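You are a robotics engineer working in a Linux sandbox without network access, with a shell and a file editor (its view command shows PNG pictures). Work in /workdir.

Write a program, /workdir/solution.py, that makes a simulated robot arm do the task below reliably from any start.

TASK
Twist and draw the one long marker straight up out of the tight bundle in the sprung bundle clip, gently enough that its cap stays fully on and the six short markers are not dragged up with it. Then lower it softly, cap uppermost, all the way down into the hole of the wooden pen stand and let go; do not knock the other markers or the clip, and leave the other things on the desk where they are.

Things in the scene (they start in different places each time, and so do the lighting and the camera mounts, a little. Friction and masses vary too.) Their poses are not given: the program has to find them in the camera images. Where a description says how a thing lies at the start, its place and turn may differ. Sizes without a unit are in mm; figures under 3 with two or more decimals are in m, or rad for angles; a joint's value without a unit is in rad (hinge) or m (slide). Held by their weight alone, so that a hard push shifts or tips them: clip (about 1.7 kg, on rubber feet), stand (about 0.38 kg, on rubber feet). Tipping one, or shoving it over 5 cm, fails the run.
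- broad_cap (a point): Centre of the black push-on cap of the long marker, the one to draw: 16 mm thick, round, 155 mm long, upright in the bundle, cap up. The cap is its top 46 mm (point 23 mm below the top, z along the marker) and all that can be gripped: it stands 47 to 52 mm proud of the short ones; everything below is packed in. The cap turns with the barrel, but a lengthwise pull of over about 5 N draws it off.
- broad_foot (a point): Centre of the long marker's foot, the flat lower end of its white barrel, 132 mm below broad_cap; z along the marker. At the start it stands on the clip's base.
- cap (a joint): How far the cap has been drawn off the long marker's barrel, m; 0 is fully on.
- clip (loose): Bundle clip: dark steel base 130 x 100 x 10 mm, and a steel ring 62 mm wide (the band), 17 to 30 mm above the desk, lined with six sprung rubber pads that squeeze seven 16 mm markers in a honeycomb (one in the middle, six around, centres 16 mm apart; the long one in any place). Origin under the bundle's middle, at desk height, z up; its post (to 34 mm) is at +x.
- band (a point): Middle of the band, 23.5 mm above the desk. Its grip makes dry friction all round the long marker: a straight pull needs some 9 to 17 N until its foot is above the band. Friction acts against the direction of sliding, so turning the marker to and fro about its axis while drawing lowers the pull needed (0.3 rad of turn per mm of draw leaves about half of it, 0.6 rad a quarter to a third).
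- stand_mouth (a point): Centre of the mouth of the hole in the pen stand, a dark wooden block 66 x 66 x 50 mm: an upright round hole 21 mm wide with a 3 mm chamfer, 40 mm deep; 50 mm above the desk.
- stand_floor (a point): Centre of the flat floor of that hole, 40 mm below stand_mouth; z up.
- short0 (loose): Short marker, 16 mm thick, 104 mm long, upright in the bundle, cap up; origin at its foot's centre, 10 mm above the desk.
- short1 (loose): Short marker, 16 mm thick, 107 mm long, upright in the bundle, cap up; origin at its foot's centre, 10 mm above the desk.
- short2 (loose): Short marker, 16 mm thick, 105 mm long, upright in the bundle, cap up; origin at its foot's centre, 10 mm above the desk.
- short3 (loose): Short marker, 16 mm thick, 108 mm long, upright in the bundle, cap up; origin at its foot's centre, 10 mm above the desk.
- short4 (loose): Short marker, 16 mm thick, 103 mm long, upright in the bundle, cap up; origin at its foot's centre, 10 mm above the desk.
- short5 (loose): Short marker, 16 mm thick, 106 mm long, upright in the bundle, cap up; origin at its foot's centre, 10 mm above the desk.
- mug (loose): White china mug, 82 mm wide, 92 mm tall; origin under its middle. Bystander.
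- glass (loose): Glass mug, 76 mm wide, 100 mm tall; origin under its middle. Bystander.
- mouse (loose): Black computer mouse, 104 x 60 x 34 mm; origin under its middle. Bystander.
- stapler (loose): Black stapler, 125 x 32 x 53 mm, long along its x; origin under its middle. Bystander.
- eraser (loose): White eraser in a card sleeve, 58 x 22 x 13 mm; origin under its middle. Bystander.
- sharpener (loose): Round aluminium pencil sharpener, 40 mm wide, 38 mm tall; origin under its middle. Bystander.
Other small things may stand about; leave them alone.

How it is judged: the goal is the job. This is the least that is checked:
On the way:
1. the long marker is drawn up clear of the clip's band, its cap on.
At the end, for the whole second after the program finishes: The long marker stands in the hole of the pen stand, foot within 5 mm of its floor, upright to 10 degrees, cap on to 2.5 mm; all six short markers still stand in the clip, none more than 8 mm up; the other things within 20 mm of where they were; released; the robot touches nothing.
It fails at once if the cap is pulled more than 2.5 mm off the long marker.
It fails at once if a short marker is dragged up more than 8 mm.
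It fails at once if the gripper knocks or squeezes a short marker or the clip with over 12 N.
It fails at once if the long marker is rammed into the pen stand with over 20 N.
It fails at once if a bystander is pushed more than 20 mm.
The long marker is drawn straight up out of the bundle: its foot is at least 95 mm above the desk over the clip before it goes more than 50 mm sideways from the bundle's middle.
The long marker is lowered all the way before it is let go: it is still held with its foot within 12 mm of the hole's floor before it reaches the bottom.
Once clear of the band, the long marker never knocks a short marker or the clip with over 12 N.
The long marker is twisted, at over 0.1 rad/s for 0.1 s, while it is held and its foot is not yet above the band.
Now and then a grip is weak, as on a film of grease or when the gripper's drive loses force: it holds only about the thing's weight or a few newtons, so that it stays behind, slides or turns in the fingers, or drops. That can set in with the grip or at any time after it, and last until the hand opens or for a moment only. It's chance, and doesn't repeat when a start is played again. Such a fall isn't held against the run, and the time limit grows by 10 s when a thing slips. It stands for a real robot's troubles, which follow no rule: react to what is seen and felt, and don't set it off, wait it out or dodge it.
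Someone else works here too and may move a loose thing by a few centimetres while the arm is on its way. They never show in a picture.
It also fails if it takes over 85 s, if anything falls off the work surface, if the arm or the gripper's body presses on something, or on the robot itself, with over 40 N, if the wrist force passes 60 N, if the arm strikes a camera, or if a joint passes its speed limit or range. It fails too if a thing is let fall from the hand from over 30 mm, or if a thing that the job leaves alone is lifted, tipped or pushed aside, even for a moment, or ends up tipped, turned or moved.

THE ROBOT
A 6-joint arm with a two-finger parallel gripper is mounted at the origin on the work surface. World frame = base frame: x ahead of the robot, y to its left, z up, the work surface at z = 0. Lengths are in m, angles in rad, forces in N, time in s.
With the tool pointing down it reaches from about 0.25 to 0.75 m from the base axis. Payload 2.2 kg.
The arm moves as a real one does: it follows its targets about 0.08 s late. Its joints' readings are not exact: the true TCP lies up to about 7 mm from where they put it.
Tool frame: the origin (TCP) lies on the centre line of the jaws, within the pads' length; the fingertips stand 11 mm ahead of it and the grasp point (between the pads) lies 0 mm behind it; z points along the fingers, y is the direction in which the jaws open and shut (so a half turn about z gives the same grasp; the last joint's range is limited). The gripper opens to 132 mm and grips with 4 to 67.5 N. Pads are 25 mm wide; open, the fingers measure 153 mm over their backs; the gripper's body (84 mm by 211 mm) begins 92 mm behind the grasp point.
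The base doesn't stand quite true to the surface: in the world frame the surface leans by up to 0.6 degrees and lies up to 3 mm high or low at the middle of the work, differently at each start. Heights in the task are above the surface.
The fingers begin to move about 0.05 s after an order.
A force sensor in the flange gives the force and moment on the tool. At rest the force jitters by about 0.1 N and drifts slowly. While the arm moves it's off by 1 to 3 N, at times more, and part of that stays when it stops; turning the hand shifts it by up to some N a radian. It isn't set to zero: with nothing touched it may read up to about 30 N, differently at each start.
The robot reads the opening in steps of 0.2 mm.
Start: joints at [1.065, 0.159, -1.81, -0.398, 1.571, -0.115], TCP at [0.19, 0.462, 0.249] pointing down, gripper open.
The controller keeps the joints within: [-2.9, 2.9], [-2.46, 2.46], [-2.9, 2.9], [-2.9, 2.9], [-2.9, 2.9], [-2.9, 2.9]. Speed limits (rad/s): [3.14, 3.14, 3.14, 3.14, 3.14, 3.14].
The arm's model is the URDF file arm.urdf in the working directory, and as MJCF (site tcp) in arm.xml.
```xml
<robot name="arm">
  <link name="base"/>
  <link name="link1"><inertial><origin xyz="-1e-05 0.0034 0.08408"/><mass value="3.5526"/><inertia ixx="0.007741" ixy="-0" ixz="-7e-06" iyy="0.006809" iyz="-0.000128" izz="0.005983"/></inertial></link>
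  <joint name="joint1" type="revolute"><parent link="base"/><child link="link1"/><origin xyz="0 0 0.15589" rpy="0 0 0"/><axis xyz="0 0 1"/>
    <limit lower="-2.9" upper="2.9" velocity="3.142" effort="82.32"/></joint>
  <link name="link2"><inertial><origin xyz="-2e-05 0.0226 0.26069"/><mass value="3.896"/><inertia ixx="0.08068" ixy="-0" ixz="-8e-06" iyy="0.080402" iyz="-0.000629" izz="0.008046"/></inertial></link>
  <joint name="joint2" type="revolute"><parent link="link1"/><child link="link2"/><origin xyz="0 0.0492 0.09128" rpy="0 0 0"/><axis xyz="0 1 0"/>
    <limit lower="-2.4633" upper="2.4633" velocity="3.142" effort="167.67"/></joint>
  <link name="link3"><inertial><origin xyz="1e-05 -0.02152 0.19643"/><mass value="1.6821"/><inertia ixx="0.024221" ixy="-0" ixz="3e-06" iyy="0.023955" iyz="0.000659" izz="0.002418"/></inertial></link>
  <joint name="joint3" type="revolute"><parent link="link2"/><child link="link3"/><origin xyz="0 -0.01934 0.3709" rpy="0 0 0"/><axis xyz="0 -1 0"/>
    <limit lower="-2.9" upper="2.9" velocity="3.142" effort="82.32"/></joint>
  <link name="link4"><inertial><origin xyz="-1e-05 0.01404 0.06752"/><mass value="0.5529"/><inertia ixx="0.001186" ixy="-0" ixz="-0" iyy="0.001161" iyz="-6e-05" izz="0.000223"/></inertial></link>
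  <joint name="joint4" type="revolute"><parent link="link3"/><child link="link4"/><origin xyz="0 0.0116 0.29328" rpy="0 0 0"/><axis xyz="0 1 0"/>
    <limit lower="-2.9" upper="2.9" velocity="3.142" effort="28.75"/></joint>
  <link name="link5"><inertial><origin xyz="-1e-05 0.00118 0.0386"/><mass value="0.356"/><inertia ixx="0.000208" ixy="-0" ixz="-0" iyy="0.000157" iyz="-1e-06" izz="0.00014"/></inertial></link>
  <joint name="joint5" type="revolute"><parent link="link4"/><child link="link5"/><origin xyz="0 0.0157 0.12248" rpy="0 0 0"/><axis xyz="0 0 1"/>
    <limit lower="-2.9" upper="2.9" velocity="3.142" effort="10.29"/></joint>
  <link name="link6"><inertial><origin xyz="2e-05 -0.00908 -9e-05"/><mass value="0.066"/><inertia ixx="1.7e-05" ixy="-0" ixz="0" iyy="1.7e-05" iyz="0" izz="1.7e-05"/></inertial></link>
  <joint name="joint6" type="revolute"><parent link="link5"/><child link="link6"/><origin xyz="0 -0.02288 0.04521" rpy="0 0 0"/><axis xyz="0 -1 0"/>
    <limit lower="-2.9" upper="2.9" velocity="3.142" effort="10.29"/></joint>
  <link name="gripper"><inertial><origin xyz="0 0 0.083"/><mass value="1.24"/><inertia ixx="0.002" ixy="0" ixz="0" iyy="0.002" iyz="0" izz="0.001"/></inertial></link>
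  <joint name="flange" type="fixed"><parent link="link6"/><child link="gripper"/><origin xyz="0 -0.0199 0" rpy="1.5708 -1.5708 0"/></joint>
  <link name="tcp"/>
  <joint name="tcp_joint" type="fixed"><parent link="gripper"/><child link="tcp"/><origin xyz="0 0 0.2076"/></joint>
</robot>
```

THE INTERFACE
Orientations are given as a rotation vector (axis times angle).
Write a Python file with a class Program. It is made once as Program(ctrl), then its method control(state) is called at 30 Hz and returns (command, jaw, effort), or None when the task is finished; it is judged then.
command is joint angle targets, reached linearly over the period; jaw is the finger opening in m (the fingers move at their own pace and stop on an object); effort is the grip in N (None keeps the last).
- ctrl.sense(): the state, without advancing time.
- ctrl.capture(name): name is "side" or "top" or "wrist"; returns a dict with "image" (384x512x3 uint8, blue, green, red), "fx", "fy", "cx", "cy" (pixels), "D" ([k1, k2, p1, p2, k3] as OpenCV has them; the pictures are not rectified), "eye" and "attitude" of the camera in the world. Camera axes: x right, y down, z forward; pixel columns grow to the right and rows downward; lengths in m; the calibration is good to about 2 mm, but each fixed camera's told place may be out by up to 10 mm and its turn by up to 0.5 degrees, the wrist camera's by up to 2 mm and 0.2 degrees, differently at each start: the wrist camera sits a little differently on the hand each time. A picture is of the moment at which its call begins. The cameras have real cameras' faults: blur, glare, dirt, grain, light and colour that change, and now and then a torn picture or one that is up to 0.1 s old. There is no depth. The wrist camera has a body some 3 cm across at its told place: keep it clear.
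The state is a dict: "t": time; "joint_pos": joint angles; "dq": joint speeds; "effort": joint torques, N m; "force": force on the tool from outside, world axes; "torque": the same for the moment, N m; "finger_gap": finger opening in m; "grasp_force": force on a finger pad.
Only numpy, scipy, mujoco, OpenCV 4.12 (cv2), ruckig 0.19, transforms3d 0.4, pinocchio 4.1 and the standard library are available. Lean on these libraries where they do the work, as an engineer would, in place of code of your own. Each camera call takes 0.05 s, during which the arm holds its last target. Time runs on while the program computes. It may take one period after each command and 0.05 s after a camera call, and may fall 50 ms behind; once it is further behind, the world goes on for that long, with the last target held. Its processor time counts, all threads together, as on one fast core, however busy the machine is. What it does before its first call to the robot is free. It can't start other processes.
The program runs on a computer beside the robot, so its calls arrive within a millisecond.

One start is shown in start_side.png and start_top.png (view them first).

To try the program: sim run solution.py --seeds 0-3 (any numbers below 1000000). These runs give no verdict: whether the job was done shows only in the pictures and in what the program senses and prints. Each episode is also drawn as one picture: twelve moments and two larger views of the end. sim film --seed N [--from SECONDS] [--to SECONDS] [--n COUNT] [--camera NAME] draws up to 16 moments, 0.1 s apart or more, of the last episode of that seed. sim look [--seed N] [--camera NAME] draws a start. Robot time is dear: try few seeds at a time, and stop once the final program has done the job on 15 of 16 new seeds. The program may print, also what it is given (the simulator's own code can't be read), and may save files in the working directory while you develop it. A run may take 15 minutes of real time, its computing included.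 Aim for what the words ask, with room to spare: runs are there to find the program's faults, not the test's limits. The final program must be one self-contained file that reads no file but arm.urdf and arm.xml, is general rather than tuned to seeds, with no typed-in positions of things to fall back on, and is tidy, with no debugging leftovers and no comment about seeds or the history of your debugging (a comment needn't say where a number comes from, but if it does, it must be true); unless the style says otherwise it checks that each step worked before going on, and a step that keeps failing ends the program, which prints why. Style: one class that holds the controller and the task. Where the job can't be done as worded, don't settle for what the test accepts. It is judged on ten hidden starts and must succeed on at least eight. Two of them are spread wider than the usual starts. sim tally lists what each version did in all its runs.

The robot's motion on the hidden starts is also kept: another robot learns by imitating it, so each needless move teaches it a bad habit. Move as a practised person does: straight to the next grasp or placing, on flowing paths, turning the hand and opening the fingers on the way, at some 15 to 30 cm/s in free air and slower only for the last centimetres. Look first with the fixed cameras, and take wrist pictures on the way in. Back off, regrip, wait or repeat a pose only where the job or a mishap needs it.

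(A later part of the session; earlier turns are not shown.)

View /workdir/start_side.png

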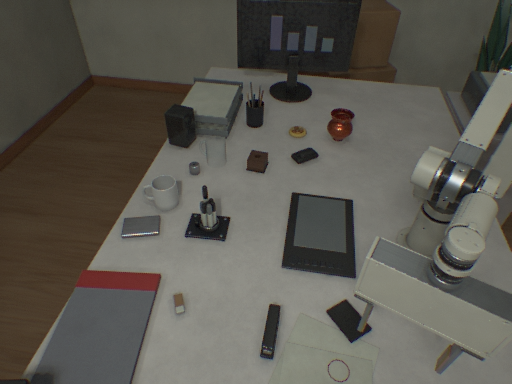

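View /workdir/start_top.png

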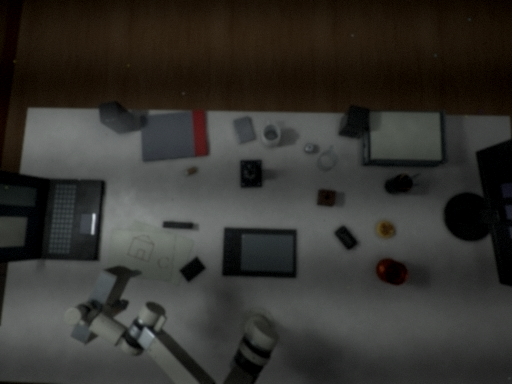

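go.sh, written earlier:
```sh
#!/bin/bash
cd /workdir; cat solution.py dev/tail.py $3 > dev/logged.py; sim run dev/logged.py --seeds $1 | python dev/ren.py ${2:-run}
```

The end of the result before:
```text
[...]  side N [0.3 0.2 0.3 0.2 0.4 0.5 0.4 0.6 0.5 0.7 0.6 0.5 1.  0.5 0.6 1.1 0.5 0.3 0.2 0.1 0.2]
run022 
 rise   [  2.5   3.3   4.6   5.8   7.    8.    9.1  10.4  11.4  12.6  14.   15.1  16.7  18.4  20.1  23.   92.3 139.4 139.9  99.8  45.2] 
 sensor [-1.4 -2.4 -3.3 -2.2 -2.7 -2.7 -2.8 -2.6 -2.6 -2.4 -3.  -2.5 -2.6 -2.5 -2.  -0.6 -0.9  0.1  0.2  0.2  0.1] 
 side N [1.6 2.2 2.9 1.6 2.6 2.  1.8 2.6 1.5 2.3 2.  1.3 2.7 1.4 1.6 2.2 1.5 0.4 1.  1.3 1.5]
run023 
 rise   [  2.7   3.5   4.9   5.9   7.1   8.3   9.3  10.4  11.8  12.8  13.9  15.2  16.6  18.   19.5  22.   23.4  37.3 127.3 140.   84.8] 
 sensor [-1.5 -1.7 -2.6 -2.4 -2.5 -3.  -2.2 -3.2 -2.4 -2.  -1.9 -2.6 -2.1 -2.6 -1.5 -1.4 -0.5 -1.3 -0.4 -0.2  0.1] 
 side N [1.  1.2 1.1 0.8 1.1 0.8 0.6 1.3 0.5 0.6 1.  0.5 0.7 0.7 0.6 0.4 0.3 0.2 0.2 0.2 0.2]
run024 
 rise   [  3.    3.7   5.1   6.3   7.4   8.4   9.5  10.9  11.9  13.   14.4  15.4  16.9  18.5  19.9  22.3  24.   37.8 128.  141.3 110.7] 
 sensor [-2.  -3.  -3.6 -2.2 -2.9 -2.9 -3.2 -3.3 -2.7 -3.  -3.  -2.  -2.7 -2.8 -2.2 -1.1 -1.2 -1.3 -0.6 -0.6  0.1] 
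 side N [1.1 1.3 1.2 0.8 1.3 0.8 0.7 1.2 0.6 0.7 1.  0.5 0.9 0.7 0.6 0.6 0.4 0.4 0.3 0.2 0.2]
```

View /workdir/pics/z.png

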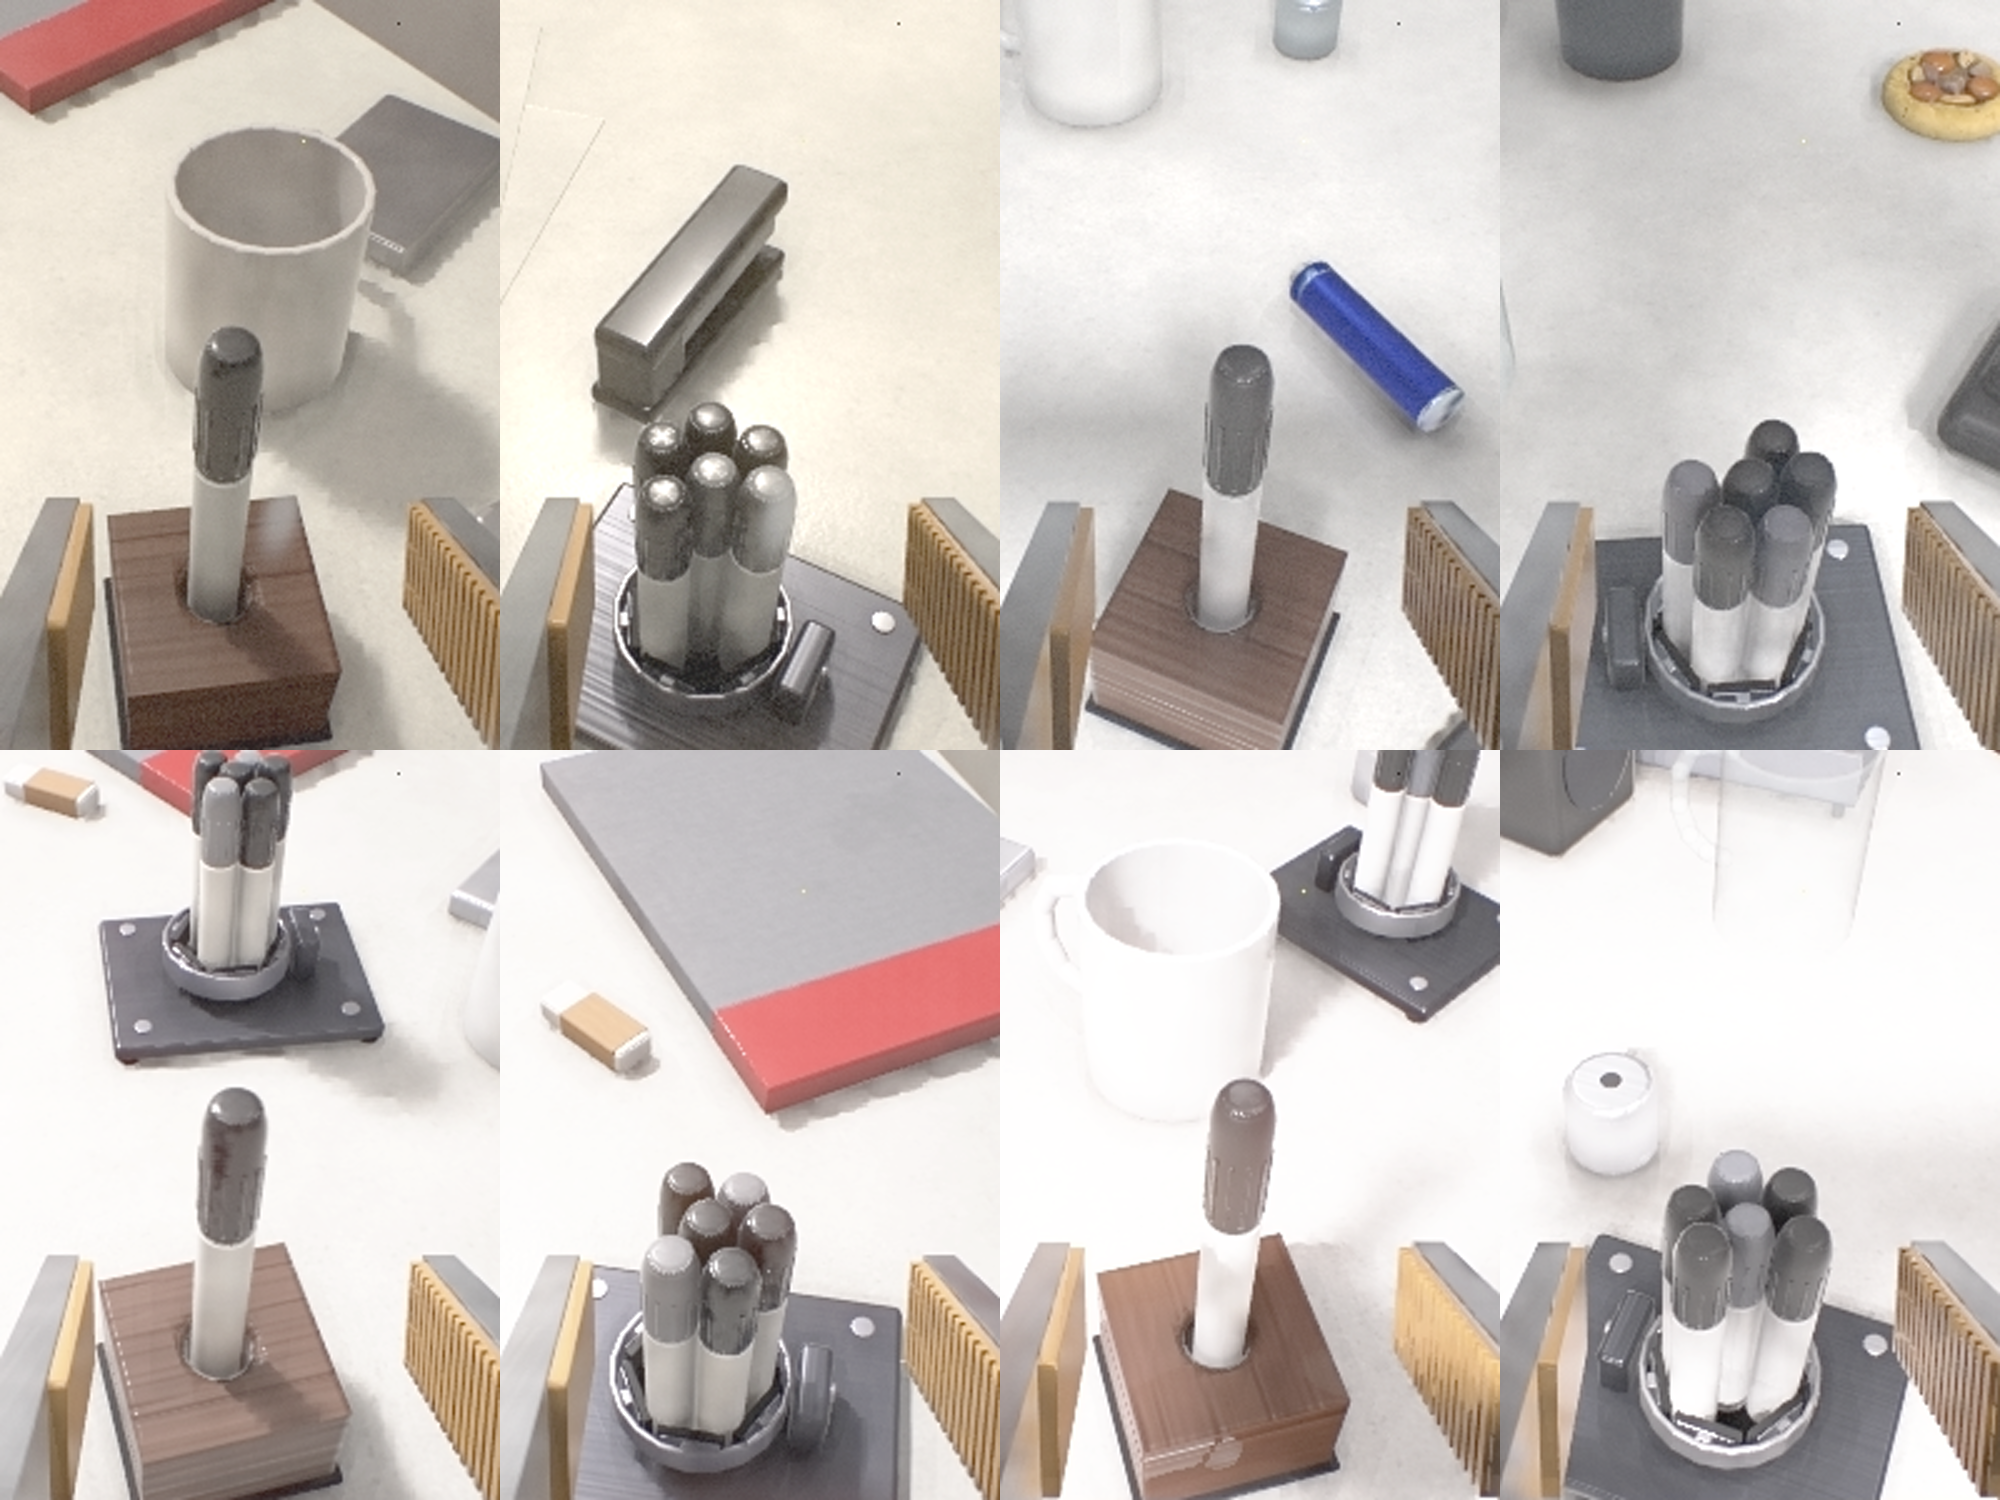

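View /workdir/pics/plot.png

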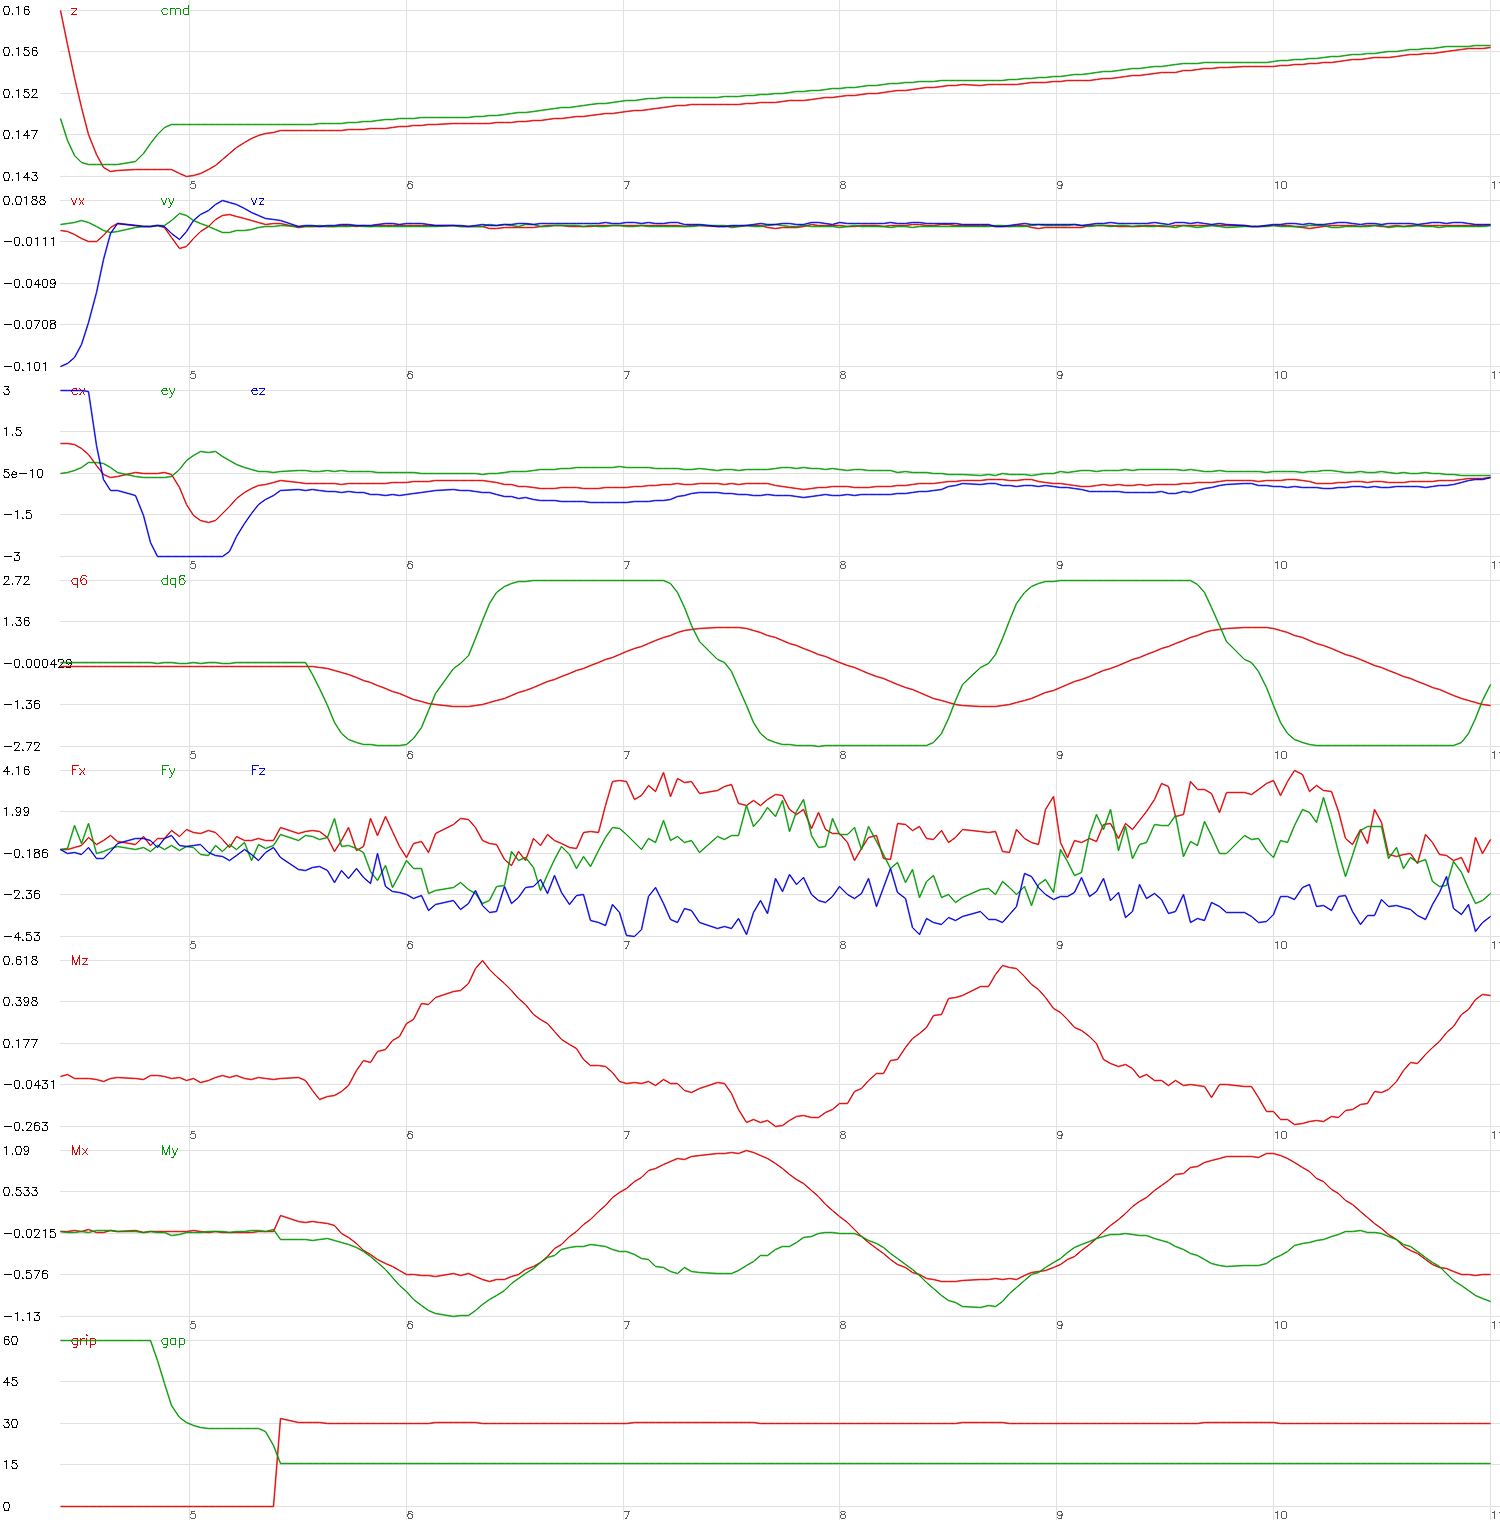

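```bash
cd /workdir; F='  slide\| clip \| slot\|search\| stand \[\|scan 40'; dev/go.sh 25 f1 dev/f1.py | grep -v "$F"; dev/go.sh 26 f2 dev/f2.py | grep -v "$F"; dev/go.sh 27-28 f3 dev/f3.py | grep -v "$F"
python - <<'E'
import sys;sys.path.insert(0,'.')
from solution import *
P=Program(None);q=np.array([0,.159,-1.81,-.398,1.571,0])
for z in (.14,.25,.295):
    ok=[]
    for r in np.arange(.22,.82,.01):
        try: [P.ik(np.array([r,0,z,y,0]),q) for y in(-1.3,0,1.3)];ok.append(r)
        except RuntimeError: pass
    print(z,round(min(ok),2),round(max(ok),2),len(ok))
E
```

```bash
cd /workdir; sed -n 1,335p solution.py; awk 'length>125{print FNR": "length}' solution.py; python -m pyflakes solution.py 2>&1 | head
```

```text
seed 25: ran (29.22 s, 0.45 s of it while the program computed)
  peaks (forces smoothed over 0.04 s; joint_speed as a share of its limit): {'wrist_N': 3.85, 'joint_speed': 0.87}
  printed:
    4.75 scan 60 [ 0.004 -0.     0.     0.   ] 0.79
    4.75 FAULT
    The marker slips in the fingers; gripping it again.
    9.38 scan 60 [ 0.0051 -0.      0.      0.    ] 0.76
    26.98 DOWN [ 0.0011 -0.0007  0.0119] above goal 0.0109
    The marker stands in the pen stand.
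    TAG 4167298
seed 25 drawn, picture: /workdir/pics/film_63_25.png
1 run
seed 26: ran (30.32 s, 0.27 s of it while the program computed)
  peaks (forces smoothed over 0.04 s; joint_speed as a share of its limit): {'wrist_N': 6.79, 'joint_speed': 0.86}
  printed:
    /workdir/dev/logged.py:633: RuntimeWarning: invalid value encountered in divide
      return (barrel.min(1) / np.maximum(np.median(cap, axis=1), wood)).max() > 1.15
    4.77 scan 60 [0.0037 0.0004 0.     0.    ] 0.47
    18.13 FAULT
    The marker is not in the fingers.
    19.23 scan 841 [0.6363 0.0705 0.1633 0.    ] 0.16
    21.02 scan 60 [ 0.0034 -0.0044  0.      0.    ] 0.42
    24.82 scan 200 [ 0.0039 -0.0044  0.      0.158 ] 0.38
    28.05 DOWN [ 0.0005 -0.0003  0.0049] above goal 0.0039
    The marker stands in the pen stand.
    TAG 3917698
seed 26 drawn, picture: /workdir/pics/film_64_26.png
1 run
seed 27: ran (40.36 s, 0.91 s of it while the program computed)
  peaks (forces smoothed over 0.04 s; joint_speed as a share of its limit): {'wrist_N': 8.5, 'joint_speed': 0.87}; upsets: ['stand was moved 32 mm at 1.7 s']
  printed:
    5.14 scan 60 [0.0032 0.0008 0.     0.    ] 0.70
    19.59 FAULT
    The marker is not in the fingers.
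    21.46 lying [0.4523 0.3315 0.0112 2.9662] 1.6567518
    22.85 lying [0.7075 0.1962 0.0112 4.7111] 4.1040516
    23.38 lying [0.7077 0.1966 0.0112 4.7088] 4.132178
    23.38 grasp [0.7077 0.1966 0.0112 4.7088] [ 0.7076  0.1736  0.0196 -1.5744 -0.7   ]
    26.04 grasp [0.7077 0.1903 0.0112 4.5588] [ 0.7042  0.1676  0.0191 -1.7244 -0.55  ]
    28.52 DOWN [0.705  0.1687 0.023 ] above goal 0.0120
    33.04 scan 200 [-0.0077 -0.0277  0.      0.9908] 0.20
    33.12 scan 200 [-0.0077 -0.0277  0.      0.9908] 0.20
    33.88 DOWN [0.0013 0.0008 0.0493] above goal 0.0485
    The marker did not reach the floor of the hole; lining it up again.
    34.54 scan 200 [-0.0077 -0.0277  0.      1.1068] 0.19
    34.62 scan 200 [-0.0077 -0.0277  0.      1.1048] 0.23
    34.71 scan 200 [-0.0077 -0.0277  0.      1.1088] 0.23
    34.79 scan 200 [-0.0077 -0.0277  0.      1.1028] 0.23
    35.51 DOWN [0.0011 0.0011 0.0496] above goal 0.0487
    The marker did not reach the floor of the hole; lining it up again.
    36.14 scan 200 [-0.0077 -0.0277  0.      1.1068] 0.21
    36.23 scan 200 [-0.0077 -0.0277  0.      1.1088] 0.22
    36.31 scan 200 [-0.0077 -0.0277  0.      1.1048] 0.21
    36.39 scan 200 [-0.0077 -0.0277  0.      1.1068] 0.20
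    37.14 DOWN [ 0.0015 -0.0002  0.0495] above goal 0.0486
    The marker did not reach the floor of the hole; lining it up again.
    37.77 scan 200 [-0.0077 -0.0277  0.      0.9968] 0.20
    37.86 scan 200 [-0.0077 -0.0277  0.      0.9968] 0.19
    37.94 scan 200 [-0.0077 -0.0277  0.      0.9968] 0.20
    38.02 scan 200 [-0.0077 -0.0277  0.      1.1088] 0.22
    38.74 DOWN [0.0012 0.     0.0497] above goal 0.0487
    The marker did not reach the floor of the hole; lining it up again.
    Stopped: the marker does not go into the hole.
    TAG 3791925
seed 28: ran (41.43 s, 1.12 s of it while the program computed)
  peaks (forces smoothed over 0.04 s; joint_speed as a share of its limit): {'wrist_N': 10.4, 'joint_speed': 0.86}
  printed:
    3.89 scan 60 [ 0.0035 -0.0002  0.      0.    ] 0.61
    18.41 FAULT
    The marker is not in the fingers.
    20.34 lying [0.4076 0.0704 0.0105 5.6257] 1.321936
    21.76 lying [0.7403 0.0397 0.0105 4.9102] 1.1465858
    23.77 lying [0.5347 0.2946 0.0105 1.4608] 1.4592355
    25.36 lying [ 0.4501 -0.1036  0.0105  1.7025] 3.24591
    25.77 lying [ 0.4499 -0.1031  0.0105  1.6893] 3.2550886
    25.77 grasp [ 0.4499 -0.1031  0.0105  1.6893] [ 0.4472 -0.0803  0.0189  1.6893 -0.7   ]
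    28.62 grasp [ 0.4499 -0.1031  0.0105  1.6893] [ 0.4472 -0.0803  0.0189  1.6893 -0.7   ]
    30.64 DOWN [ 0.4473 -0.0802  0.0279] above goal 0.0173
    34.54 scan 200 [-0.0067 -0.0206  0.      0.8448] 0.24
    34.73 scan 200 [-0.0067 -0.0206  0.      0.8448] 0.26
    34.81 scan 200 [-0.0067 -0.0206  0.      0.8448] 0.26
    34.89 scan 200 [-0.0067 -0.0206  0.      0.8448] 0.25
    35.44 DOWN [ 0.0009 -0.0005  0.0529] above goal 0.0520
    The marker did not reach the floor of the hole; lining it up again.
    36.04 scan 200 [-0.0067 -0.0206  0.      0.8448] 0.23
    36.12 scan 200 [-0.0067 -0.0206  0.      0.8448] 0.23
    36.21 scan 200 [-0.0067 -0.0206  0.      0.8448] 0.23
    36.29 scan 200 [-0.0067 -0.0206  0.      0.8448] 0.23
    36.88 DOWN [ 0.002  -0.0002  0.0529] above goal 0.0520
    The marker did not reach the floor of the hole; lining it up again.
    37.48 scan 200 [-0.0067 -0.0206  0.      0.8448] 0.26
    37.56 scan 200 [-0.0067 -0.0206  0.      0.8448] 0.26
    37.64 scan 200 [-0.0067 -0.0206  0.      0.8448] 0.25
    37.73 scan 200 [-0.0067 -0.0206  0.      0.8448] 0.23
    38.38 DOWN [ 0.0034 -0.0004  0.0528] above goal 0.0519
    The marker did not reach the floor of the hole; lining it up again.
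    38.98 scan 200 [-0.0067 -0.0206  0.      0.8448] 0.26
    39.06 scan 200 [-0.0067 -0.0206  0.      0.8448] 0.25
    39.14 scan 200 [-0.0067 -0.0206  0.      0.8448] 0.26
    39.23 scan 200 [-0.0067 -0.0206  0.      0.8448] 0.24
    39.84 DOWN [ 0.0029 -0.0002  0.0529] above goal 0.0520
    The marker did not reach the floor of the hole; lining it up again.
    Stopped: the marker does not go into the hole.
    TAG 3798889
seed 27 drawn, picture: /workdir/pics/film_66_27.png
seed 28 drawn, picture: /workdir/pics/film_66_28.png
2 run
0.14 0.22 0.81 60
0.25 0.22 0.78 57
0.295 0.22 0.76 55
```

```text
"""Twist the long marker out of the bundle clip and stand it in the pen stand.

The fixed cameras find the clip and the stand; the wrist camera refines both on the way in and
watches the marker in the fingers. A thing's pose is (x, y, z, yaw) and the hand's is
(x, y, z, yaw, pitch), where pitch 0 points straight down. Units are m, rad, N and s.
"""
from types import SimpleNamespace

import cv2
import mujoco
import numpy as np
import ruckig
from scipy.spatial.transform import Rotation

DT = 1 / 30
JOINT_RANGE = np.array([2.85, 2.4, 2.85, 2.85, 2.85, 2.85])
JOINT_SPEED = 2.2

# The long marker. Its origin is the centre of the cap, where it is gripped.
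RADIUS, HALF_CAP, TO_FOOT = 0.008, 0.023, 0.132
TO_RING = 0.1255          # where the white barrel meets the black ring near its foot
# Heights above the desk.
PLATE_TOP, BAND_TOP, SHORT_TOP, MOUTH, FLOOR = 0.010, 0.030, 0.118, 0.050, 0.010
CARRY_HEIGHT = 0.145

OPEN, AJAR, GRIP = 0.066, 0.038, 30.0
STROKE = 1.3              # turn to either side while drawing
TWIST = (1400, 700)       # rad per m of draw: deep in the band, and as the foot leaves it
TOUCH = 2.8               # rise in force that means contact during a slow descent
HAND_ROW = 296            # the gripper's body fills the wrist picture below this row


class Program:
    def __init__(self, ctrl):
        cv2.setNumThreads(1)
        self.ctrl = ctrl
        self.model = mujoco.MjModel.from_xml_path("arm.xml")
        self.data = mujoco.MjData(self.model)
        self.otg, self.plan, self.path = ruckig.Ruckig(5), ruckig.InputParameter(5), ruckig.Trajectory(5)
        self.plan.max_acceleration = [0.7, 0.7, 0.7, 6, 4]
        self.plan.max_jerk = [5, 5, 7, 60, 30]
        self.state = self.q = self.pose = None
        self.jaw = OPEN
        self.camera = None            # the wrist camera's told place and turn on the hand
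        self.mount = np.zeros(3)      # correction to that place
        self.clip = self.stand = None
        self.held = None              # the gripped marker's pose in the frame of from_hand()
        self.build_shapes()
        self.script = self.task()

    def control(self, state):
        self.state = state
        try:
            return next(self.script, None)
        except RuntimeError as why:
            print(f"Stopped: {why}.")
            return None

    # ------------------------------------------------------------------ the task

    def task(self):
        self.q = np.array(self.state["joint_pos"])
        tcp, hand = self.fk(self.q)
        self.halt(np.r_[tcp, np.arctan2(hand[1, 0], hand[0, 0]), 0])
        self.survey()
        cap = yield from self.reach_cap()
        slot, steps = cap[:2], self.draw_and_stow(cap)
        for _ in range(4):
            kept, foot = yield from self.while_held(steps)
            if kept:
                yield from self.release()
            else:
                print("The marker is not in the fingers.")
                self.jaw, self.held = OPEN, None
                yield from self.move(self.clear_of_things(), 0.002)
                yield from self.wait(0.3)
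            if any(self.stands_in_hole(self.look("wrist")) for _ in range(2)):
                print("The marker stands in the pen stand.")
                return
            if foot is not None and np.linalg.norm(foot[:2] - slot) < 0.008:
                steps = self.draw_again(slot)
            else:
                steps = self.pick_up_and_stow()
        raise RuntimeError("the marker keeps getting away")

    def while_held(self, steps):
        """Run the steps, breaking off if the marker leaves the fingers.

        Gives whether they ran to the end, and where the foot was when the marker was last held."""
        foot = None
        for command in steps:
            yield command
            if self.held is not None:
                if not self.holding():
                    return False, foot
                foot = self.foot()
        return True, foot

    def survey(self):
        """Find the clip and the stand with the fixed cameras, and set the wrist camera true."""
        self.calibrate(self.look("wrist"))
        for leeway in (0, 0, 0.1, 0.2):
            top, side = self.look("top"), self.look("side")
            clip_seen, self.clip = self.search(top, side, self.clip_look, 0.115, np.pi, wooden=False)
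            stand_seen, self.stand = self.search(top, side, self.stand_look, 0.07, np.pi / 2, wooden=True)
            if clip_seen > 0.77 - leeway and stand_seen > 0.93 - leeway:
                return
        raise RuntimeError("the fixed cameras do not show both the clip and the stand")

    def reach_cap(self):
        """Bring the open fingers around the long marker's cap, looking on the way; give the cap's centre."""
        cap = self.clip[:3] + [0, 0, PLATE_TOP + TO_FOOT]
        yaw, travel, level = self.bearing(cap), max(self.pose[2], cap[2] + 0.08), cap[2]
        votes, leans = np.zeros(len(self.slots)), np.zeros((len(self.slots), 4))
        marks, misses, rest, dipped, forces = [0.11, 0.05, 0.015], 0, 0, False, []
        while misses < 12:
            away = np.linalg.norm(cap[:2] - self.pose[:2])
            lined_up = not marks and away < 0.012 and np.diff(np.sort(votes))[-1] > 0.25
            goal = np.r_[cap[:2], level if lined_up else level + 0.058 if away < 0.08 else travel, yaw, 0]
            if not lined_up and self.pose[2] < cap[2] + 0.04:
                goal[:2] = self.pose[:2]
            yield self.toward(goal, climb=0.1 if lined_up else 0.15)
            if self.pushed(forces) > 7 and lined_up:
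                print("The fingers met something above the bundle; looking again.")
                self.halt(np.r_[self.tcp(), self.pose[3:]])
                votes[:], misses = 0, misses + 3
                continue
            rest = rest + 1 if np.abs(goal - self.pose).max() < 3e-4 else 0
            if marks and away < marks[0]:
                marks.pop(0)
            elif lined_up and not dipped and self.pose[2] < cap[2] + 0.038:
                dipped = True
            elif rest < 3:
                continue
            v = self.look("wrist")
            clip, seen = self.see_clip(v, 0.045 if misses < 2 else 0.08)
            if seen > 0.6:
                self.clip = clip
                scores, caps = self.rate_slots(v)
                votes += scores
                slot = votes.argmax()
                upright = self.place(self.slots, clip)[slot] + [0, 0, TO_FOOT]
                found, sure = self.fit(v, v.gray, [(self.cap, 1)], np.r_[caps[slot], 0], (0.003, 0.003, 0, 0), (2, 2))
                leans[slot] += sure ** 2 * (0.2 if marks else 1) * np.r_[found[:3] - upright, 1]
                cap = upright + leans[slot, :3] / (leans[slot, 3] + 0.05)
                if rest < 3 or abs(cap[2] - level) > 0.004:
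                    level = cap[2]
                elif lined_up and np.linalg.norm(cap[:2] - goal[:2]) < 0.0015:
                    return cap
            misses += seen <= 0.6 or rest >= 3
        raise RuntimeError("the long marker cannot be made out in the bundle")

    def draw_and_stow(self, cap):
        yaw = self.pose[3]
        yield from self.draw(cap[2])
        yield from self.lift(yaw)
        yield from self.stow(self.bearing(self.stand))

    def close(self):
        self.jaw = 0
        for _ in range(20):
            yield self.command()
            if self.state["grasp_force"] > 0.5 * GRIP or self.state["finger_gap"] < RADIUS:
                break

    def take_up_slack(self):
        """Rise a little as the fingers close in, so that the joints break free upward before the cap is held."""
        goal, self.jaw = self.pose + [0, 0, 0.004, 0, 0], 0.028
        for _ in range(27):
            yield self.toward(goal)
            if self.tcp()[2] > goal[2] - 0.0017:
                break

    def draw(self, cap_height):
        """Grip the cap and turn it to and fro while drawing it slowly, until the foot has left the band."""
        unloaded, middle, side = self.state["force"][2], self.pose[3], 1
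        for _ in range(5):
            yield from self.take_up_slack()
            yield from self.close()
            self.held = np.array([self.tcp()[2] - cap_height, 0, 0, 0])
            self.see_cap_in_hand(self.look("wrist"), (0, 1), np.arange(-0.006, 0.006, 0.0002))
            gripped, pace = self.held[0], SimpleNamespace(due=self.tcp()[2], pull=0.0, unloaded=unloaded)
            for _ in range(24):
                yield from self.stroke(middle + side * STROKE, pace)
                self.see_slide(self.look("wrist"))
                side, height = -side, self.foot()[2] - self.clip[2]
                if height > BAND_TOP + 0.001:
                    return
                # A marker that is nearly out has little to hold it up, so it is not let go so readily.
                if self.held[0] - gripped > (0.003 if height < BAND_TOP - 0.003 else 0.007):
                    break
            else:
                raise RuntimeError("the marker does not come out of the band")
            print("The marker slips in the fingers; gripping it again.")
            cap_height = self.foot()[2] + TO_FOOT
            self.jaw, self.held = AJAR, None
            yield from self.wait(0.2)
            below = np.r_[self.pose[:2], cap_height - 0.008, self.pose[3:]]      # the joints stick on reversing
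            while self.tcp()[2] > cap_height + 0.002 and self.distance(below) > 1e-4:
                yield self.toward(below, climb=0.02)
            self.halt(np.r_[self.pose[:2], self.tcp()[2], self.pose[3:]])
        raise RuntimeError("the marker keeps slipping in the fingers")

    def stroke(self, yaw, pace):
        """Turn the hand to the given yaw, rising only in step with the turn.

        The rise is paced by the measured height, so that sticking joints build up no lead that
        would jerk the cap, and it is eased if the pull grows."""
        otg, plan, path = ruckig.Ruckig(1), ruckig.InputParameter(1), ruckig.Trajectory(1)
        plan.max_velocity, plan.max_acceleration, plan.max_jerk = [2.7], [22], [300]
        plan.current_position, plan.target_position = [self.pose[3]], [yaw]
        otg.calculate(plan, path)
        for t in np.arange(DT, path.duration + DT / 2, DT):
            angle, z = path.at_time(t)[0][0], self.tcp()[2]
            pace.pull += 0.15 * (pace.unloaded - self.state["force"][2] - pace.pull)
            twist = np.interp(self.foot()[2] - self.clip[2], (0.02, BAND_TOP), TWIST)
            rise = abs(angle - self.pose[3]) / twist * np.interp(pace.pull, (4, 6.5), (1, 0.4))
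            pace.due = np.clip(pace.due + rise, z - 0.0005, z + 0.001)
            self.halt(self.pose + [0, 0, rise * max(pace.due - z, 0) / 0.0005, angle - self.pose[3], 0])
            yield self.command()

    def lift(self, yaw):
        """Raise the freed marker straight up until its foot is above the short ones."""
        goal = np.r_[self.pose[:3], yaw, 0]
        clear = self.clip[2] + SHORT_TOP + 0.014
        while self.foot(self.pose)[2] < clear:
            goal[2] += self.clip[2] + CARRY_HEIGHT - self.foot(goal)[2]
            while self.foot(self.pose)[2] < clear + 0.002:
                yield self.toward(goal)
            self.see_slide(self.look("wrist"))

    def stow(self, yaw):
        # If it stops well inside the hole again and again, it is on the floor and sits lower in the fingers than seen.
        for floor in (FLOOR + 0.007, FLOOR + 0.007, MOUTH - 0.015, MOUTH - 0.015):
            yield from self.carry(yaw)
            if (yield from self.lower(yaw, floor)):
                return
            print("The marker did not reach the floor of the hole; lining it up again.")
            rise = self.stand[2] + MOUTH + 0.012 - self.foot(self.pose)[2]
            yield from self.move(self.pose + [0, 0, rise, 0, 0], 0.002)
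        raise RuntimeError("the marker does not go into the hole")

    def carry(self, yaw):
        """Bring the marker's foot to just above the hole, looking on the way."""
        marks, misses, rest, dipped = [0.10, 0.03], 0, 0, False
        while misses < 12:
            foot = self.foot(self.pose)
            away = np.linalg.norm(self.stand[:2] - foot[:2])
            near = away < (0.09 if dipped else 0.05)
            height = self.stand[2] + MOUTH + 0.009 if near else self.clip[2] + CARRY_HEIGHT
            goal = self.hand_for(np.r_[self.stand[:2], height], yaw)
            yield self.toward(goal)
            rest = rest + 1 if self.distance(goal) < 0.002 else 0
            if marks and away < marks[0]:
                marks.pop(0)
            elif not marks and not dipped and self.distance(goal) < 0.025:
                dipped = True
            elif rest < 2:
                continue
            v = self.look("wrist")
            self.see_slide(v)
            stand, seen = self.see_stand(v, 0.05 if misses < 2 else 0.08)
            if seen > 0.7:
                self.stand = stand
                foot_seen = dipped and (self.see_foot(v, 0.04) or rest >= 2 and self.see_foot(v, 0.2))
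                off = np.linalg.norm(stand[:2] - self.foot(self.pose)[:2])
                if rest >= 2 and off < 0.002 and (foot_seen or misses >= 3):
                    return
            misses += seen <= 0.7 or rest >= 2
        raise RuntimeError("the marker cannot be lined up with the stand's hole")

    def lower(self, yaw, floor):
        """Lower the marker until it touches; say whether its foot is then in the hole and below the given height."""
        goal = self.hand_for(self.stand[:3] + [0, 0, FLOOR - 0.009], yaw)
        yield from self.feel_down(goal, (0.0125, 0.021, 0.039, 0.044), (0.009, 0.04, 0.04, 0.02))
        v = self.look("wrist")
        self.see_slide(v)
        stand, seen = self.see_stand(v, 0.05)
        if seen > 0.7 and np.linalg.norm(stand[:2] - self.stand[:2]) > 0.008:
            self.stand = stand
        foot = self.foot() - self.stand[:3]
        return foot[2] < floor and np.linalg.norm(foot[:2]) < 0.008

    def release(self):
        self.jaw, self.held = OPEN, None
        for _ in range(30):
            yield self.command()
            if self.state["finger_gap"] > AJAR:
                break
        else:
            raise RuntimeError("the fingers do not open")
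        yield from self.move(np.r_[self.pose[:2], self.stand[2] + FLOOR + TO_FOOT + 0.06, self.pose[3:]])

    # ------------------------------------------------------------------ after a fall

    def clear_of_things(self):
        """Where the hand comes to rest, high enough to pass over the clip."""
        ahead = self.pose[:2] + 0.2 * np.array(self.plan.current_velocity[:2])
        return np.r_[ahead, max(self.pose[2], self.clip[2] + 0.23), self.pose[3:]]

    def draw_again(self, slot):
        """Take the marker that has dropped back into its slot, where the band stops it."""
        cap = np.r_[slot, self.clip[2] + BAND_TOP + TO_FOOT]
        yield from self.move(np.r_[cap + [0, 0, 0.05], self.bearing(cap), 0], 0.002)
        lean = np.arange(-0.007, 0.0071, 0.0005)
        leaning, seen = self.scan(self.look("wrist"), self.cap, 1, np.r_[cap, 0] + self.grid(lean, lean, [0], [0]))
        cap = leaning[:3] if seen > 0.15 else cap
        yield from self.move(np.r_[cap, self.bearing(cap), 0], climb=0.08)
        yield from self.wait(0.1)
        yield from self.draw_and_stow(cap)

    def pick_up_and_stow(self):
        """Take the lying marker with the hand slanting along it, so that the wrist can then stand it upright."""
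        lying = yield from self.find_lying()
        grasp = self.grasp_for(lying)
        yield from self.move(np.r_[grasp[:2], 0.2, grasp[3:]], 0.02)
        self.jaw = AJAR
        yield from self.move(grasp + [0, 0, 0.06, 0, 0], climb=0.12)
        closer, seen = self.refine_lying(self.look("wrist"), lying, 0.016)
        lying = closer if seen > 2 else lying
        grasp = self.grasp_for(lying)
        yield from self.feel_down(grasp - [0, 0, 0.008, 0, 0], (0.016, 0.025), (0.012, 0.03))
        touched = self.tcp()[2]
        yield from self.move(self.pose + [0, 0, 0.002, 0, 0])
        yield from self.close()
        lying[2] = touched - self.fingertip_drop(grasp[4]) + RADIUS
        along, across = ((lying[:3] - self.tcp()) @ self.attitude(*grasp[3:]))[[2, 0]]
        self.held = np.array([along, across, 0, np.pi / 2 + grasp[4]])
        self.see_slide(self.look("wrist"))
        yield from self.move(np.r_[self.pose[:2], 0.26, self.pose[3:]], 0.06)
        turn = np.sign(self.pose[3] - self.bearing(self.pose) + 1e-6)
        yield from self.stow(self.bearing(self.stand) + 1.9 * turn)

    def find_lying(self):
        """Look over the desk around the hand until the marker is seen lying still; give its pose."""
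646: 126
667: 130
670: 129
```

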